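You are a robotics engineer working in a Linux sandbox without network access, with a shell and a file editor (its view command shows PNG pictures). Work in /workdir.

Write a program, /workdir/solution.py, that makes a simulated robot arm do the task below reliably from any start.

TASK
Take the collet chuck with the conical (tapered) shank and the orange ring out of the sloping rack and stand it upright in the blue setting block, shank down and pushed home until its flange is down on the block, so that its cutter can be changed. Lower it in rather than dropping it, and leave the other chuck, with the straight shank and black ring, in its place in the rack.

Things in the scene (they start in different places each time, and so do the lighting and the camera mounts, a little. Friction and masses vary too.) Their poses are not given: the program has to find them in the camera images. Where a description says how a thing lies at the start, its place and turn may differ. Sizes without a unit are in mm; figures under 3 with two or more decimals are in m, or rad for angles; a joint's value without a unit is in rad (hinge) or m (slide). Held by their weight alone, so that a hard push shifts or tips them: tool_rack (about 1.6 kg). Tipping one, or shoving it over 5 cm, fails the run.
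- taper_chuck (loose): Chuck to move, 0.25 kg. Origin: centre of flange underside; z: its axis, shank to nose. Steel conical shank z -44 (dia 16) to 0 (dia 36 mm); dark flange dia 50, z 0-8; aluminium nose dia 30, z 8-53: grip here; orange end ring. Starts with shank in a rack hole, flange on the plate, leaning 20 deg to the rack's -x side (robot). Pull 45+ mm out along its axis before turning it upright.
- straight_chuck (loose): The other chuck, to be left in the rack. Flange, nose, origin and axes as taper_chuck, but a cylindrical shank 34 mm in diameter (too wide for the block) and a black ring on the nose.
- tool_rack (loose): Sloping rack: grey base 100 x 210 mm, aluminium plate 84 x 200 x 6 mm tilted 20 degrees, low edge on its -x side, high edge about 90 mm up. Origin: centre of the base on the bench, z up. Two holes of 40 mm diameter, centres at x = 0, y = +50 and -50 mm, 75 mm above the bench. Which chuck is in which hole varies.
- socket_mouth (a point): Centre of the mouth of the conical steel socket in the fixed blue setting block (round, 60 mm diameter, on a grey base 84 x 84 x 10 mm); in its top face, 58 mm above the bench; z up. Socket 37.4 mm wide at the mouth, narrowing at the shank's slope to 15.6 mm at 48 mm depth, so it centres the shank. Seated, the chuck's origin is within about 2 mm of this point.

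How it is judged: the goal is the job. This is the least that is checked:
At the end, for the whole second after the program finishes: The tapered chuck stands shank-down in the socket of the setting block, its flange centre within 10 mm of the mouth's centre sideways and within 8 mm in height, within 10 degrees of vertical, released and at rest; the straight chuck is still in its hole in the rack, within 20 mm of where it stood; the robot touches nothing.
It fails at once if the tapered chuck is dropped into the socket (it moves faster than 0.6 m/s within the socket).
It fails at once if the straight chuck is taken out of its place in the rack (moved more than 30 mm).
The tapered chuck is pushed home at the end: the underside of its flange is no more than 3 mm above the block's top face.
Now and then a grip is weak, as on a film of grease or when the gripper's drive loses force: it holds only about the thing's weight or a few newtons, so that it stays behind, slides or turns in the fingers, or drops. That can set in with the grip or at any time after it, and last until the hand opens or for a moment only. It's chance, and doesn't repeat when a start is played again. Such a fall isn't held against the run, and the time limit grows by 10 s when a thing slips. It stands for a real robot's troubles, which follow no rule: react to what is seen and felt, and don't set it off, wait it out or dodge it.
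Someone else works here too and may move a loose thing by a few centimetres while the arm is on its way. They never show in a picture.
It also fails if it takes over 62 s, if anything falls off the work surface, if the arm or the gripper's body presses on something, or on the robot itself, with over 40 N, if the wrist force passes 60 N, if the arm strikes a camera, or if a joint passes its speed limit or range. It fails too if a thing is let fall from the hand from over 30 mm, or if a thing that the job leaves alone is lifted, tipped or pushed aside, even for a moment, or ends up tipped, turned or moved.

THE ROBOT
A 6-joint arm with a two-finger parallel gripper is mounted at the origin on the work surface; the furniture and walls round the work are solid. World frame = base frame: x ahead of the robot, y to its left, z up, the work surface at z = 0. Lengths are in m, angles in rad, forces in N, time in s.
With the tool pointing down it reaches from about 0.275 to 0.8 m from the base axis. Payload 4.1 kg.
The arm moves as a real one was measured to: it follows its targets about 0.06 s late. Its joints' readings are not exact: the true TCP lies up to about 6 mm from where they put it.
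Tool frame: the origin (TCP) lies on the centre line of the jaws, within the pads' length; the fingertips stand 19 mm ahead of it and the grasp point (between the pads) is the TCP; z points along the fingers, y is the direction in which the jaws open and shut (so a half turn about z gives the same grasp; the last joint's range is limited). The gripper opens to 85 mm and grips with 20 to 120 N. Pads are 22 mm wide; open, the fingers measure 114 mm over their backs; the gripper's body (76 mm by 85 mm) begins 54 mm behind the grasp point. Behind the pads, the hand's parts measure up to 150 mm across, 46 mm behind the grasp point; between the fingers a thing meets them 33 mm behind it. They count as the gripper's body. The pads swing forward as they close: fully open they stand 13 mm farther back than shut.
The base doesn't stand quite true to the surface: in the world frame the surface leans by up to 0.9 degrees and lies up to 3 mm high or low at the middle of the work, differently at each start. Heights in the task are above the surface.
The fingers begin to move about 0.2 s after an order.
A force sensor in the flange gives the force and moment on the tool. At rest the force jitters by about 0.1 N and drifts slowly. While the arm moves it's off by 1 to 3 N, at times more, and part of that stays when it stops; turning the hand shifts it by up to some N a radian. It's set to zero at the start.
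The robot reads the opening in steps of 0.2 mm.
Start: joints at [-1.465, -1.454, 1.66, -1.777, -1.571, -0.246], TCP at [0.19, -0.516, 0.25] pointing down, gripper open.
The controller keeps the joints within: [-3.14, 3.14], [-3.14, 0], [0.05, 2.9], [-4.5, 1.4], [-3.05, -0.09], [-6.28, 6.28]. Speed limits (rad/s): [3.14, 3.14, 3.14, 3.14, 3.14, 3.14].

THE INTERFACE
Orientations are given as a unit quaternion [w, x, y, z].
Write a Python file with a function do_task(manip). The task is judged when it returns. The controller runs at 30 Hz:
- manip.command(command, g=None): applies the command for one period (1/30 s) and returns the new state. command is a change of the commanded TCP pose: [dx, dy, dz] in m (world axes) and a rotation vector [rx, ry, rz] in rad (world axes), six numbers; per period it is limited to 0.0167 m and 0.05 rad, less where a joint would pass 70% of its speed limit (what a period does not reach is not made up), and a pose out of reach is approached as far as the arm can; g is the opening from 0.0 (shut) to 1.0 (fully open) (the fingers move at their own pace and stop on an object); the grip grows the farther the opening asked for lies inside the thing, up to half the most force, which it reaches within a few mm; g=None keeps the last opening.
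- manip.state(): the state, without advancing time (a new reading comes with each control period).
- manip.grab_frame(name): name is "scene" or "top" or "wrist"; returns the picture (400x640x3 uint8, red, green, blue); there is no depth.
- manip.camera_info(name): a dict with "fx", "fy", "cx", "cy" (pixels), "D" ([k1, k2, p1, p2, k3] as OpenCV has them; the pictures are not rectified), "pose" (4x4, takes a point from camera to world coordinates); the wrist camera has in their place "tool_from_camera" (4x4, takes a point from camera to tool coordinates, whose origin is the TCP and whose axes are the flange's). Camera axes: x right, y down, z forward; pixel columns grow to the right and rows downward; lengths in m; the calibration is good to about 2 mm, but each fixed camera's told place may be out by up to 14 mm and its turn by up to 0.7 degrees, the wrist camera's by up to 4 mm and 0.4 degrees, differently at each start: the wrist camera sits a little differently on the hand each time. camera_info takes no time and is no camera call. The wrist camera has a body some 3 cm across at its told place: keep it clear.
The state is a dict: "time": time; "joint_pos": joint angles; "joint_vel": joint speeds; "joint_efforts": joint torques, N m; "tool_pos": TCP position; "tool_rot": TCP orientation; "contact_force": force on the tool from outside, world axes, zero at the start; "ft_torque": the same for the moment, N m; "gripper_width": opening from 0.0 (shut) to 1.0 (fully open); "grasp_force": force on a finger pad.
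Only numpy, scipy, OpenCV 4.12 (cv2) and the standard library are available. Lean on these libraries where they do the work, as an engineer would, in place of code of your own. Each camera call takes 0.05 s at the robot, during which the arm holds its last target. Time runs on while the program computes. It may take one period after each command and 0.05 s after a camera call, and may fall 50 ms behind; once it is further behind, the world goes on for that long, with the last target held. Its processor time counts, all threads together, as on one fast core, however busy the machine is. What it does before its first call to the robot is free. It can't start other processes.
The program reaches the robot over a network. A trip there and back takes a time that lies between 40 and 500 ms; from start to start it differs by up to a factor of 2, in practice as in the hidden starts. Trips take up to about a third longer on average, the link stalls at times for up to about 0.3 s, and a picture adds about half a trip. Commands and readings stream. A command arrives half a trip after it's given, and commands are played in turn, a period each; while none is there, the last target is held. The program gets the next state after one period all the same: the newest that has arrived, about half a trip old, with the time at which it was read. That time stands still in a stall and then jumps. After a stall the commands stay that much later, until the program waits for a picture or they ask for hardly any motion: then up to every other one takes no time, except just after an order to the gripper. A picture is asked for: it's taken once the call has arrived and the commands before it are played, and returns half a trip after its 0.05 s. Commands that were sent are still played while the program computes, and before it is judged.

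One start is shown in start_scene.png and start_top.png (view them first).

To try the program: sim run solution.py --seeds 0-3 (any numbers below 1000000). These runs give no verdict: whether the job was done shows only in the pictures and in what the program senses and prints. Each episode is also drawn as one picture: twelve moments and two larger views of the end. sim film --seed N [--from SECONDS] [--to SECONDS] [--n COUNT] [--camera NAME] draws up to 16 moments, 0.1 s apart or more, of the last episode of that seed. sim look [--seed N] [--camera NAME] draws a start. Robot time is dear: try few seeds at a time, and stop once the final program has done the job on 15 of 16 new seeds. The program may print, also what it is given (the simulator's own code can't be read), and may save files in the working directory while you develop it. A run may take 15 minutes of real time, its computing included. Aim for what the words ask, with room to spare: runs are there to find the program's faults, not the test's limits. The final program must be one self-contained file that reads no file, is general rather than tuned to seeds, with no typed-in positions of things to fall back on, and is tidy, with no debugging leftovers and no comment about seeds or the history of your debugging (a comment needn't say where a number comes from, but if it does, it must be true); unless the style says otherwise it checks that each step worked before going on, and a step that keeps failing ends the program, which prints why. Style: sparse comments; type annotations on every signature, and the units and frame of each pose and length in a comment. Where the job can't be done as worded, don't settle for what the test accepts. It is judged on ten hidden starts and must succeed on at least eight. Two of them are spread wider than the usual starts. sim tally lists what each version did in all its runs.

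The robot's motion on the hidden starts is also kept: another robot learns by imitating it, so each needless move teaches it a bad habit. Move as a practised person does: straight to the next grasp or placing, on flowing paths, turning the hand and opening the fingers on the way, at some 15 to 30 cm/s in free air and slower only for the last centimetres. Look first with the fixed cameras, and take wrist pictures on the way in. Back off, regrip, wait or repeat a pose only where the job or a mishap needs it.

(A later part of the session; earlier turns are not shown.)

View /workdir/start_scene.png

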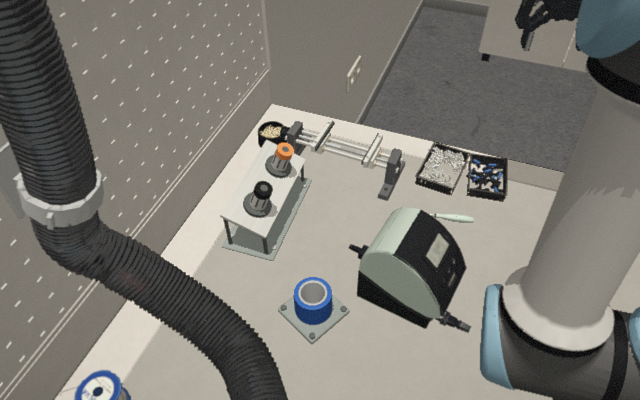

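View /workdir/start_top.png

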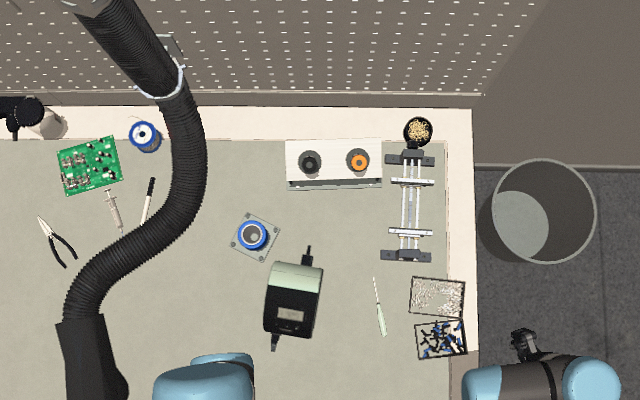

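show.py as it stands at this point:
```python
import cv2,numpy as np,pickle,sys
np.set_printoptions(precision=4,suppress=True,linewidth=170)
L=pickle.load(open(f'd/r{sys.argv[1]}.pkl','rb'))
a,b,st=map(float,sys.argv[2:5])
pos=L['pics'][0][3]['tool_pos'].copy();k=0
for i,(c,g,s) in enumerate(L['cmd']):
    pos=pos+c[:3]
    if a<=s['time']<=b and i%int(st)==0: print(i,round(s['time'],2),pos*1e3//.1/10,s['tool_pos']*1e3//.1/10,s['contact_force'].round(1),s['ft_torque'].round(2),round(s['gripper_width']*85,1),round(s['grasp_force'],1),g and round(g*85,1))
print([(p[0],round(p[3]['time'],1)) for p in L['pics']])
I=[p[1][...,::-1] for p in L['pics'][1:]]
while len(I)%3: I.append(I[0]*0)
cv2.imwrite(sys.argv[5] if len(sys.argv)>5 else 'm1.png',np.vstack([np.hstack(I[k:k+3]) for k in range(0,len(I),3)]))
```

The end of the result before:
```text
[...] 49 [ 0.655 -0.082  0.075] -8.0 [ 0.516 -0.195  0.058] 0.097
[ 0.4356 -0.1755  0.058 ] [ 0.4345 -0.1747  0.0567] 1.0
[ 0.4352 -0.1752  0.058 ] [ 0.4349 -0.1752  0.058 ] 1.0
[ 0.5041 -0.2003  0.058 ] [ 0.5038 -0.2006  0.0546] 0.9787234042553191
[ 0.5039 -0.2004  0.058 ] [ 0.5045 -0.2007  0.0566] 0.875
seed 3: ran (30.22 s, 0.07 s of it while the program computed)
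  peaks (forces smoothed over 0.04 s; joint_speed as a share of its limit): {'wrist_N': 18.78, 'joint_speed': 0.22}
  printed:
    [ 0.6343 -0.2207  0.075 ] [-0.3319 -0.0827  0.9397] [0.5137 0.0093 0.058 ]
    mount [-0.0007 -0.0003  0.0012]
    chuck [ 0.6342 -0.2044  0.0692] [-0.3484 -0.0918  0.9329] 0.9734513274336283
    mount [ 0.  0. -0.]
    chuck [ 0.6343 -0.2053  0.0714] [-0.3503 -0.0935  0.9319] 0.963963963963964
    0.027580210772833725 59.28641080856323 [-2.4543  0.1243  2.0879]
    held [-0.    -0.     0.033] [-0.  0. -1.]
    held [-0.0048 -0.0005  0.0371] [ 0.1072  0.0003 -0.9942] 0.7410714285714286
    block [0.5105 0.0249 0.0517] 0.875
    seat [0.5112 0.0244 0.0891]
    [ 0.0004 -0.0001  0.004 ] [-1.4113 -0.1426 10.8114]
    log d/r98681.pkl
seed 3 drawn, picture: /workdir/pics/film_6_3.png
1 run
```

```bash
cd /workdir; python3 show.py 98681 6.8 21 3
```

View /workdir/m1.png

```text
165 6.83 [ 622.7 -208.4  102.1] [ 622.8 -208.6  102.4] [-2.5  0.1  2.4] [-0.13  0.53  0.01] 27.6 59.3 22.0
168 6.92 [ 622.7 -208.4  102.1] [ 622.8 -208.5  102.4] [-2.2 -0.   2.1] [-0.12  0.51  0.01] 27.6 59.3 22.0
171 7.06 [ 622.7 -208.4  102.1] [ 622.8 -208.5  102.4] [-2.2  0.   2.3] [-0.13  0.53  0.03] 27.6 59.3 22.0
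174 7.17 [ 622.7 -208.4  102.2] [ 622.8 -208.5  102.4] [-2.5 -0.   2.2] [-0.13  0.54 -0.01] 27.6 59.3 None
177 7.27 [ 622.4 -208.5  103. ] [ 622.8 -208.6  102.4] [-2.3  0.1  2.3] [-0.13  0.51 -0.01] 27.6 59.3 None
180 7.32 [ 620.9 -208.9  106.9] [ 622.8 -208.6  102.4] [-2.4  0.1  2.1] [-0.13  0.51  0.01] 27.6 59.3 None
183 7.48 [ 617.8 -209.7  115.1] [ 622.8 -208.6  102.5] [-1.9 -0.3  1. ] [-0.2   0.51 -0.01] 27.6 59.3 None
186 7.59 [ 613.6 -210.9  126.4] [ 622.6 -208.5  102.5] [-0.  -0.2 -2.8] [-0.24  0.36 -0.05] 27.6 59.1 None
189 7.68 [ 609.  -212.1  138.5] [ 621.7 -208.6  104. ] [-1.1  0.1 -3.4] [-0.21  0.67 -0.01] 27.6 59.2 None
192 7.77 [ 604.5 -213.2  150.5] [ 619.9 -208.9  108.3] [-1.6 -0.3 -4.4] [-0.23  0.91  0.01] 27.6 59.2 None
195 7.87 [ 599.7 -212.2  161.8] [ 616.4 -209.9  117.4] [-1.7 -0.8 -3.5] [-0.21  0.87  0.01] 27.6 59.2 None
198 7.96 [ 594.2 -205.5  170.8] [ 612.5 -211.   128.2] [-1.9 -0.1 -3.3] [-0.24  0.87  0.01] 27.6 59.2 None
201 8.08 [ 588.  -192.1  177.2] [ 606.9 -212.5  143.5] [-1.1  0.1 -3.4] [-0.22  0.87 -0.02] 27.6 59.2 None
204 8.13 [ 581.4 -174.6  182. ] [ 604.6 -213.   149.5] [-2.  -1.2 -3.6] [-0.28  0.89 -0.01] 27.6 59.2 None
207 8.24 [ 574.7 -156.4  186.5] [ 599.4 -211.9  161.6] [-1.8 -0.8 -3.4] [-0.32  0.84 -0.04] 27.6 59.1 None
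210 8.36 [ 567.9 -138.1  190.9] [ 592.9 -203.5  171.9] [-1.1 -1.6 -2.9] [-0.38  0.8  -0.07] 27.6 59.1 None
213 8.45 [ 561.2 -119.8  195.4] [ 587.1 -190.4  177.4] [-1.5 -1.2 -3.1] [-0.27  0.76 -0.03] 27.6 59.1 None
216 8.55 [ 554.5 -101.5  199.9] [ 580.5 -172.7  182.2] [-1.  -0.5 -3.6] [-0.19  0.72 -0.01] 27.6 59.1 None
219 8.68 [547.7 -83.2 204.4] [ 572.1 -149.7  187.8] [-1.4 -0.2 -2.6] [-0.13  0.61 -0.01] 27.6 59.1 None
222 8.76 [541.  -64.9 208.8] [ 566.5 -134.5  191.6] [-1.7  0.1 -2.3] [0.02 0.53 0.02] 28.4 20.9 None
225 8.88 [534.2 -46.6 213.3] [ 558.6 -113.1  196.7] [-2.1 -0.9 -3.4] [-0.08  0.48 -0.02] 27.6 61.6 None
228 8.97 [527.5 -28.3 217.8] [552.5 -96.3 200.8] [-0.2 -0.5 -4.1] [-0.09  0.44  0.02] 27.6 61.6 None
231 9.07 [521.2 -11.2 221.9] [545.8 -78.  205.3] [-0.8  0.6 -3.3] [-0.06  0.34 -0.02] 27.6 61.6 None
234 9.15 [516.5   1.5 225.1] [540.1 -62.8 209. ] [-0.7 -0.5 -3.4] [-0.05  0.3  -0.01] 27.6 61.6 None
237 9.22 [514.2   7.8 226.6] [535.1 -49.1 212.4] [-1.4  0.2 -3.5] [-0.05  0.24 -0.01] 27.6 61.6 None
240 9.31 [513.7   9.2 226.9] [529.5 -33.9 216.1] [-2.1 -1.2 -2.6] [-0.02  0.16 -0.01] 27.6 61.6 None
243 9.93 [513.7   9.3 226.9] [513.6   9.3 226.7] [-1.5 -0.4 -2.9] [-0.   -0.01 -0.  ] 27.6 61.6 None
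246 10.04 [513.6   9.5 225.9] [513.6   9.3 226.7] [-1.4 -0.1 -3.1] [-0. -0.  0.] 27.6 61.6 None
249 10.14 [513.5  10.5 221.2] [513.6   9.3 226.7] [-1.5 -0.2 -3. ] [ 0.    0.01 -0.  ] 27.6 61.6 None
252 10.24 [513.1  12.5 211.2] [513.6   9.3 226.6] [-1.1 -0.4 -3.2] [ 0.  0. -0.] 27.6 61.6 None
255 10.3 [512.7  15.3 197.6] [513.5   9.3 226.6] [-1.5 -0.4 -3. ] [-0.    0.02  0.01] 27.6 61.6 None
258 10.43 [512.2  18.4 182.9] [513.6   9.7 224.8] [-2.  -0.5 -2.7] [-0.02 -0.   -0.01] 27.6 61.6 None
261 10.53 [511.7  21.2 169.4] [513.5  11.1 218. ] [-1.3  0.1 -1.9] [-0.03  0.02  0.  ] 27.6 61.6 None
264 10.63 [511.4  23.2 159.6] [513.   13.5 206.4] [-2.  -0.4 -3.3] [-0.01  0.07  0.01] 27.6 61.6 None
267 10.72 [511.2  24.2 155. ] [512.5  16.2 193.4] [-0.7  0.1 -3.9] [ 0.02  0.14 -0.  ] 27.6 61.6 None
270 10.8 [511.2  24.3 154. ] [512.   18.4 182.4] [-2.   0.4 -3.1] [0.01 0.17 0.  ] 27.6 61.6 None
273 11.39 [511.2  24.4 154. ] [511.   24.4 153.8] [-1.6 -0.2 -3. ] [-0.01  0.27 -0.01] 27.6 61.6 None
276 11.52 [511.2  24.4 153.3] [511.   24.4 153.8] [-1.4  0.1 -3.3] [0.01 0.25 0.  ] 27.6 61.6 None
279 11.61 [511.2  24.4 151.1] [511.   24.4 153.8] [-1.5  0.  -3.1] [0.01 0.26 0.  ] 27.6 61.6 None
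282 11.71 [511.2  24.4 147.2] [511.   24.4 153.7] [-1.6  0.3 -3. ] [ 0.    0.26 -0.01] 27.6 61.6 None
285 11.79 [511.2  24.4 142.4] [511.   24.4 153.3] [-1.7 -0.1 -3. ] [-0.01  0.27  0.01] 27.6 61.6 None
288 11.89 [511.2  24.4 137.4] [511.1  24.4 151.6] [-0.9  0.2 -3.5] [0.   0.25 0.  ] 27.6 61.6 None
291 12.02 [511.2  24.4 132.4] [511.1  24.4 149.1] [-1.4  0.  -2.8] [-0.02  0.25  0.  ] 27.6 61.6 None
294 12.12 [511.2  24.4 127.4] [511.   24.4 144.5] [-1.3  0.3 -2.8] [-0.01  0.25 -0.  ] 27.6 61.6 None
297 12.21 [511.2  24.4 122.4] [511.   24.4 140.4] [-1.9  0.1 -2.5] [0.01 0.28 0.01] 27.6 61.6 None
300 12.32 [511.2  24.4 117.4] [511.   24.4 134.9] [-1.7  0.2 -3.2] [-0.01  0.27  0.01] 27.6 61.6 None
303 12.38 [511.2  24.4 112.4] [511.   24.4 132. ] [-1.8  0.3 -2.8] [-0.02  0.28 -0.01] 27.6 61.6 None
306 12.45 [511.2  24.4 107.4] [511.   24.4 128.2] [-1.3 -0.  -3.3] [-0.    0.28 -0.  ] 27.6 61.6 None
309 12.62 [511.2  24.4 102.7] [511.   24.4 119.9] [-1.1  0.  -3.3] [-0.01  0.28 -0.  ] 27.6 61.6 None
312 12.72 [511.2  24.4  99.2] [511.   24.4 114.5] [-1.3  0.5 -2.9] [-0.01  0.29  0.01] 27.6 61.6 None
315 12.82 [511.2  24.4  97.4] [511.   24.4 109.9] [-1.8  0.1 -3.1] [ 0.01  0.27 -0.01] 27.6 61.6 None
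318 12.93 [511.2  24.4  97. ] [511.   24.4 104.6] [-1.   0.1 -3.8] [0.04 0.29 0.  ] 27.6 61.6 None
321 12.99 [511.2  24.4  97. ] [511.   24.4 101.8] [-1.3  0.3 -3.3] [0.01 0.27 0.01] 27.6 61.6 None
324 13.12 [511.2  24.4  96.9] [511.   24.4  98. ] [-0.9 -0.4 -2.4] [-0.06 -0.03 -0.  ] 27.6 61.6 None
327 13.23 [511.2  24.4  96.6] [511.1  24.3  97.1] [-0.3 -0.4 -2.6] [-0.08 -0.17 -0.02] 27.6 61.6 None
330 13.33 [511.2  24.4  96.3] [511.2  24.4  96.9] [-0.5 -0.2 -2.5] [-0.09 -0.15 -0.02] 27.6 61.6 None
333 13.39 [511.2  24.4  96. ] [511.2  24.3  96.9] [-0.3 -0.2 -2.8] [-0.11 -0.16  0.01] 27.6 61.6 None
336 13.51 [511.2  24.4  95.7] [511.2  24.4  96.6] [ 0.  -0.2 -2.4] [-0.11 -0.24 -0.01] 27.6 61.6 None
339 13.6 [511.2  24.4  95.4] [511.2  24.4  96.3] [ 0.1 -0.2 -2.7] [-0.1  -0.27 -0.02] 27.6 61.6 None
342 13.7 [511.2  24.4  95.1] [511.2  24.3  96. ] [ 0.4 -0.2 -2.2] [-0.14 -0.36 -0.02] 27.6 61.6 None
345 13.79 [511.2  24.4  94.8] [511.3  24.3  95.8] [ 0.4 -0.3 -1.9] [-0.14 -0.4  -0.01] 27.6 61.6 None
348 13.89 [511.2  24.4  94.5] [511.3  24.3  95.5] [ 0.6 -0.4 -2.1] [-0.15 -0.45 -0.  ] 27.6 61.6 None
351 13.99 [511.2  24.4  94.2] [511.3  24.3  95.3] [ 0.7 -0.4 -1.7] [-0.16 -0.51  0.  ] 27.6 61.6 None
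354 14.09 [511.2  24.4  93.9] [511.3  24.3  95. ] [ 0.7 -0.2 -1.9] [-0.18 -0.56  0.  ] 27.6 61.6 None
357 14.22 [511.2  24.4  93.6] [511.4  24.3  94.7] [ 1.3 -0.4 -1.6] [-0.18 -0.64 -0.02] 27.6 61.6 None
360 14.3 [511.2  24.4  93.3] [511.4  24.3  94.4] [ 1.3 -0.4 -1.7] [-0.2  -0.67 -0.02] 27.6 61.6 None
363 14.39 [511.2  24.4  93. ] [511.4  24.3  94.2] [ 1.3 -0.6 -1.6] [-0.2  -0.73 -0.03] 27.6 61.7 None
366 14.48 [511.2  24.4  92.7] [511.4  24.3  93.9] [ 1.6 -0.5 -1.7] [-0.21 -0.78 -0.03] 27.6 61.7 None
369 14.58 [511.2  24.4  92.4] [511.5  24.2  93.7] [ 1.6 -0.6 -1.5] [-0.21 -0.86 -0.  ] 27.6 61.7 None
372 14.72 [511.2  24.4  92.1] [511.5  24.2  93.3] [ 1.6 -0.4 -1.4] [-0.26 -0.9  -0.04] 27.6 61.7 None
375 14.82 [511.2  24.4  91.8] [511.6  24.2  93.1] [-0.5 -0.6  2.5] [-0.2  -0.52 -0.  ] 27.6 61.9 None
378 14.91 [511.2  24.4  91.5] [511.6  24.2  93. ] [-2.9 -0.3  7.4] [-0.09  0.01  0.  ] 27.6 62.6 None
381 14.93 [511.2  24.4  92. ] [511.6  24.2  93. ] [-3.6 -0.3  8.7] [-0.06  0.15  0.  ] 27.6 62.8 None
384 14.93 [511.2  24.4  93.3] [511.6  24.2  93. ] [-3.6 -0.3  8.7] [-0.06  0.15  0.  ] 27.6 62.8 None
387 15.19 [511.2  24.4  93.5] [511.9  24.2  92.9] [-5.9 -0.  15.7] [0.09 0.59 0.01] 27.6 63.6 None
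390 15.3 [511.2  24.4  93.5] [511.9  24.2  92.9] [-6.1 -0.1 15.6] [0.07 0.61 0.  ] 27.6 63.6 22.2
393 15.41 [511.2  24.4  93.5] [512.   24.2  92.8] [-6.6 -0.2 18.2] [0.12 0.63 0.03] 27.6 63.9 22.5
396 15.52 [511.2  24.4  93.5] [511.7  24.2  93.1] [-0.1 -0.1  1. ] [-0.02 -0.33 -0.02] 27.6 62.0 22.8
399 15.62 [511.2  24.4  93.5] [511.4  24.3  93.7] [ 1.9 -0.6 -2.7] [-0.25 -0.8  -0.02] 27.6 61.6 23.0
402 15.68 [511.2  24.4  93.5] [511.4  24.2  93.7] [ 2.  -0.6 -2.7] [-0.27 -0.87 -0.02] 27.6 61.6 23.3
405 15.78 [511.2  24.4  93.5] [511.4  24.3  93.7] [ 2.2 -0.6 -2.3] [-0.25 -0.87 -0.02] 27.6 61.6 23.6
408 15.9 [511.2  24.4  93.5] [511.4  24.3  93.7] [ 1.8 -0.6 -2.3] [-0.24 -0.88 -0.02] 27.6 61.6 23.9
411 16.02 [511.2  24.4  93.5] [511.4  24.3  93.7] [ 1.8 -0.8 -2.4] [-0.25 -0.88 -0.03] 27.6 61.6 24.2
414 16.12 [511.2  24.4  93.5] [511.4  24.3  93.7] [ 2.3 -0.7 -2.3] [-0.24 -0.88 -0.03] 27.6 61.6 24.5
417 16.23 [511.2  24.4  93.5] [511.4  24.2  93.7] [ 2.  -0.6 -2.4] [-0.26 -0.9  -0.02] 27.6 61.6 24.7
420 16.32 [511.2  24.4  93.5] [511.5  24.2  93.7] [ 2.  -0.5 -2.2] [-0.25 -0.9  -0.03] 27.6 61.6 25.0
423 16.43 [511.2  24.4  93.5] [511.4  24.2  93.7] [ 2.  -0.8 -2.5] [-0.24 -0.89 -0.03] 27.6 61.6 25.3
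426 16.52 [511.2  24.4  93.5] [511.4  24.3  93.7] [ 2.1 -0.7 -2.3] [-0.24 -0.88 -0.02] 27.6 61.6 25.6
429 16.58 [511.2  24.4  93.5] [511.4  24.3  93.7] [ 1.9 -0.7 -2.4] [-0.26 -0.88 -0.01] 27.6 61.6 25.9
432 16.65 [511.2  24.4  93.5] [511.4  24.3  93.7] [ 2.1 -0.7 -2.2] [-0.24 -0.88 -0.05] 27.6 61.6 26.2
435 16.8 [511.2  24.4  93.5] [511.4  24.3  93.7] [ 2.2 -0.6 -2.5] [-0.25 -0.89 -0.02] 27.6 61.6 26.4
438 16.93 [511.2  24.4  93.5] [511.4  24.2  93.7] [ 2.2 -0.6 -2.3] [-0.24 -0.87 -0.03] 27.6 61.6 26.7
441 17.02 [511.2  24.4  93.5] [511.4  24.3  93.7] [ 2.1 -0.6 -2.1] [-0.26 -0.89 -0.04] 27.6 61.6 27.0
444 17.13 [511.2  24.4  93.5] [511.4  24.3  93.7] [ 1.9 -0.7 -2.4] [-0.26 -0.88 -0.02] 27.6 61.6 27.3
447 17.22 [511.2  24.4  93.5] [511.5  24.3  93.7] [ 2.1 -0.6 -2.2] [-0.24 -0.88 -0.01] 27.6 61.6 27.6
450 17.32 [511.2  24.4  93.5] [511.4  24.3  93.7] [ 2.2 -0.6 -2.4] [-0.25 -0.89 -0.02] 27.6 61.6 27.9
453 17.41 [511.2  24.4  93.5] [511.4  24.3  93.7] [ 2.1 -0.7 -2.1] [-0.24 -0.89 -0.02] 27.6 61.6 28.1
456 17.51 [511.2  24.4  93.5] [511.4  24.3  93.7] [ 2.1 -0.8 -2.3] [-0.26 -0.88 -0.02] 27.6 61.6 28.4
459 17.62 [511.2  24.4  93.5] [511.4  24.3  93.7] [ 2.  -0.9 -2.4] [-0.24 -0.88 -0.03] 27.6 61.6 28.7
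462 17.73 [511.2  24.4  93.5] [511.4  24.3  93.7] [ 2.2 -0.6 -2.6] [-0.23 -0.87 -0.02] 27.7 52.7 29.0
465 17.82 [511.2  24.4  93.5] [511.4  24.3  93.6] [ 2.  -0.4 -3.1] [-0.23 -0.85 -0.02] 27.9 40.4 27.0
468 17.93 [511.2  24.4  93.5] [511.4  24.3  93.6] [ 2.1 -0.3 -2.8] [-0.21 -0.8  -0.02] 28.1 28.6 27.0
471 18.02 [511.2  24.4  93.5] [511.4  24.3  93.6] [ 1.8 -0.5 -2.9] [-0.21 -0.72 -0.01] 28.4 17.5 27.0
474 18.1 [511.2  24.4  93.5] [511.3  24.3  93.6] [ 0.8 -0.5 -2.5] [-0.2  -0.51 -0.02] 28.6 10.1 27.0
477 18.18 [511.2  24.4  93.5] [511.2  24.3  93.5] [-0.5 -0.5 -2.7] [-0.08  0.08  0.02] 28.7 2.5 27.0
480 18.32 [511.2  24.4  93.5] [511.2  24.3  93.6] [-2.  -0.2  1.8] [0.02 0.41 0.01] 27.9 41.6 27.0
483 18.4 [511.2  24.4  93.5] [511.2  24.3  93.6] [-1.7 -0.4  1.4] [-0.01  0.3   0.02] 27.9 41.8 27.0
486 18.52 [511.2  24.4  93.5] [511.2  24.3  93.6] [-1.7 -0.5  1.5] [-0.02  0.31  0.  ] 27.9 41.8 27.0
489 18.62 [511.2  24.4  93.4] [511.2  24.3  93.6] [-1.6 -0.3  1.5] [ 0.    0.3  -0.02] 27.9 41.8 None
492 18.65 [511.2  24.4  93.1] [511.2  24.3  93.7] [-1.5 -0.4  1.4] [-0.    0.3   0.01] 27.9 41.8 None
495 18.75 [511.2  24.4  92.7] [511.2  24.3  93.6] [-1.2 -0.4  0.5] [-0.02  0.2   0.  ] 28.1 34.5 None
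498 18.92 [511.2  24.4  92.3] [511.3  24.3  93.6] [-2.  -0.4  2.8] [ 0.04  0.34 -0.01] 28.1 30.8 None
501 19.02 [511.2  24.4  91.9] [511.3  24.3  93.4] [-1.5 -0.5  3.2] [ 0.03  0.26 -0.  ] 28.1 30.8 None
504 19.1 [511.2  24.4  91.5] [511.4  24.3  93.2] [-1.4 -0.3  3. ] [ 0.05  0.2  -0.  ] 28.1 30.8 None
507 19.23 [511.2  24.4  91.1] [511.4  24.3  92.7] [-1.8 -0.4  3. ] [ 0.05  0.15 -0.02] 28.1 30.9 None
510 19.32 [511.2  24.4  90.7] [511.4  24.3  92.3] [-1.5 -0.4  3.3] [0.05 0.14 0.01] 28.1 30.8 None
513 19.43 [511.2  24.4  90.3] [511.4  24.3  91.8] [-1.6 -0.5  3.4] [0.06 0.14 0.  ] 28.1 30.8 None
516 19.52 [511.2  24.4  90.1] [511.4  24.3  91.4] [-1.3 -0.4  3.1] [ 0.07  0.15 -0.01] 28.1 30.8 None
519 19.63 [511.2  24.4  90. ] [511.4  24.3  91. ] [-1.5 -0.3  3.1] [ 0.07  0.14 -0.02] 28.1 30.9 None
522 19.73 [511.2  24.4  90. ] [511.4  24.3  90.7] [-1.4 -0.1  3. ] [ 0.04  0.14 -0.01] 28.1 30.8 None
525 19.82 [511.2  24.4  90. ] [511.4  24.3  90.4] [-1.3 -0.2  2.9] [0.05 0.14 0.01] 28.1 30.8 None
528 19.93 [511.2  24.4  90. ] [511.4  24.3  90.3] [-1.3 -0.   3.1] [0.07 0.14 0.  ] 28.1 30.8 None
531 20.02 [511.2  24.4  90. ] [511.4  24.3  90.3] [-1.3  0.   2.9] [ 0.07  0.12 -0.01] 28.1 30.8 None
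534 20.13 [511.2  24.4  90. ] [511.4  24.3  90.3] [-1.4 -0.   2.9] [ 0.06  0.13 -0.01] 28.1 30.8 None
537 20.23 [511.2  24.4  90. ] [511.4  24.3  90.3] [-1.3  0.1  2.9] [0.05 0.14 0.  ] 28.1 30.8 22.0
540 20.32 [511.2  24.4  90. ] [511.3  24.3  90.3] [-1.4 -0.1  2.7] [ 0.06  0.14 -0.01] 28.1 30.8 22.0
543 20.43 [511.2  24.4  90. ] [511.3  24.3  90.3] [-1.5  0.   2.8] [0.07 0.12 0.02] 28.1 30.8 22.0
546 20.52 [511.2  24.4  90.1] [511.3  24.3  90.3] [-1.5 -0.   2.8] [ 0.06  0.12 -0.  ] 28.1 30.8 None
549 20.62 [511.2  24.4  91.1] [511.4  24.3  90.3] [-1.4  0.   2.7] [0.07 0.14 0.01] 28.1 30.8 None
552 20.72 [511.2  24.4  95.9] [511.4  24.3  90.3] [-1.6 -0.1  2.9] [ 0.07  0.13 -0.  ] 28.1 30.8 None
555 20.8 [511.2  24.4 106.1] [511.3  24.3  90.3] [-1.4  0.1  2.9] [ 0.06  0.13 -0.01] 28.1 30.8 None
558 20.93 [511.2  24.4 120.1] [511.   24.4  90.8] [-0.9 -0.1 -3.2] [-0.04  0.25 -0.02] 28.1 30.3 None
561 21.0 [511.2  24.4 134.8] [510.9  24.4  92.8] [-1.4  0.5 -3.8] [0.02 0.27 0.02] 28.1 30.2 None
[('top', 0.3), ('wrist', 3.2), ('wrist', 4.8), ('wrist', 9.9), ('wrist', 11.3), ('wrist', 25.9), ('top', 26.4), ('scene', 26.8), ('wrist', 28.8)]
```

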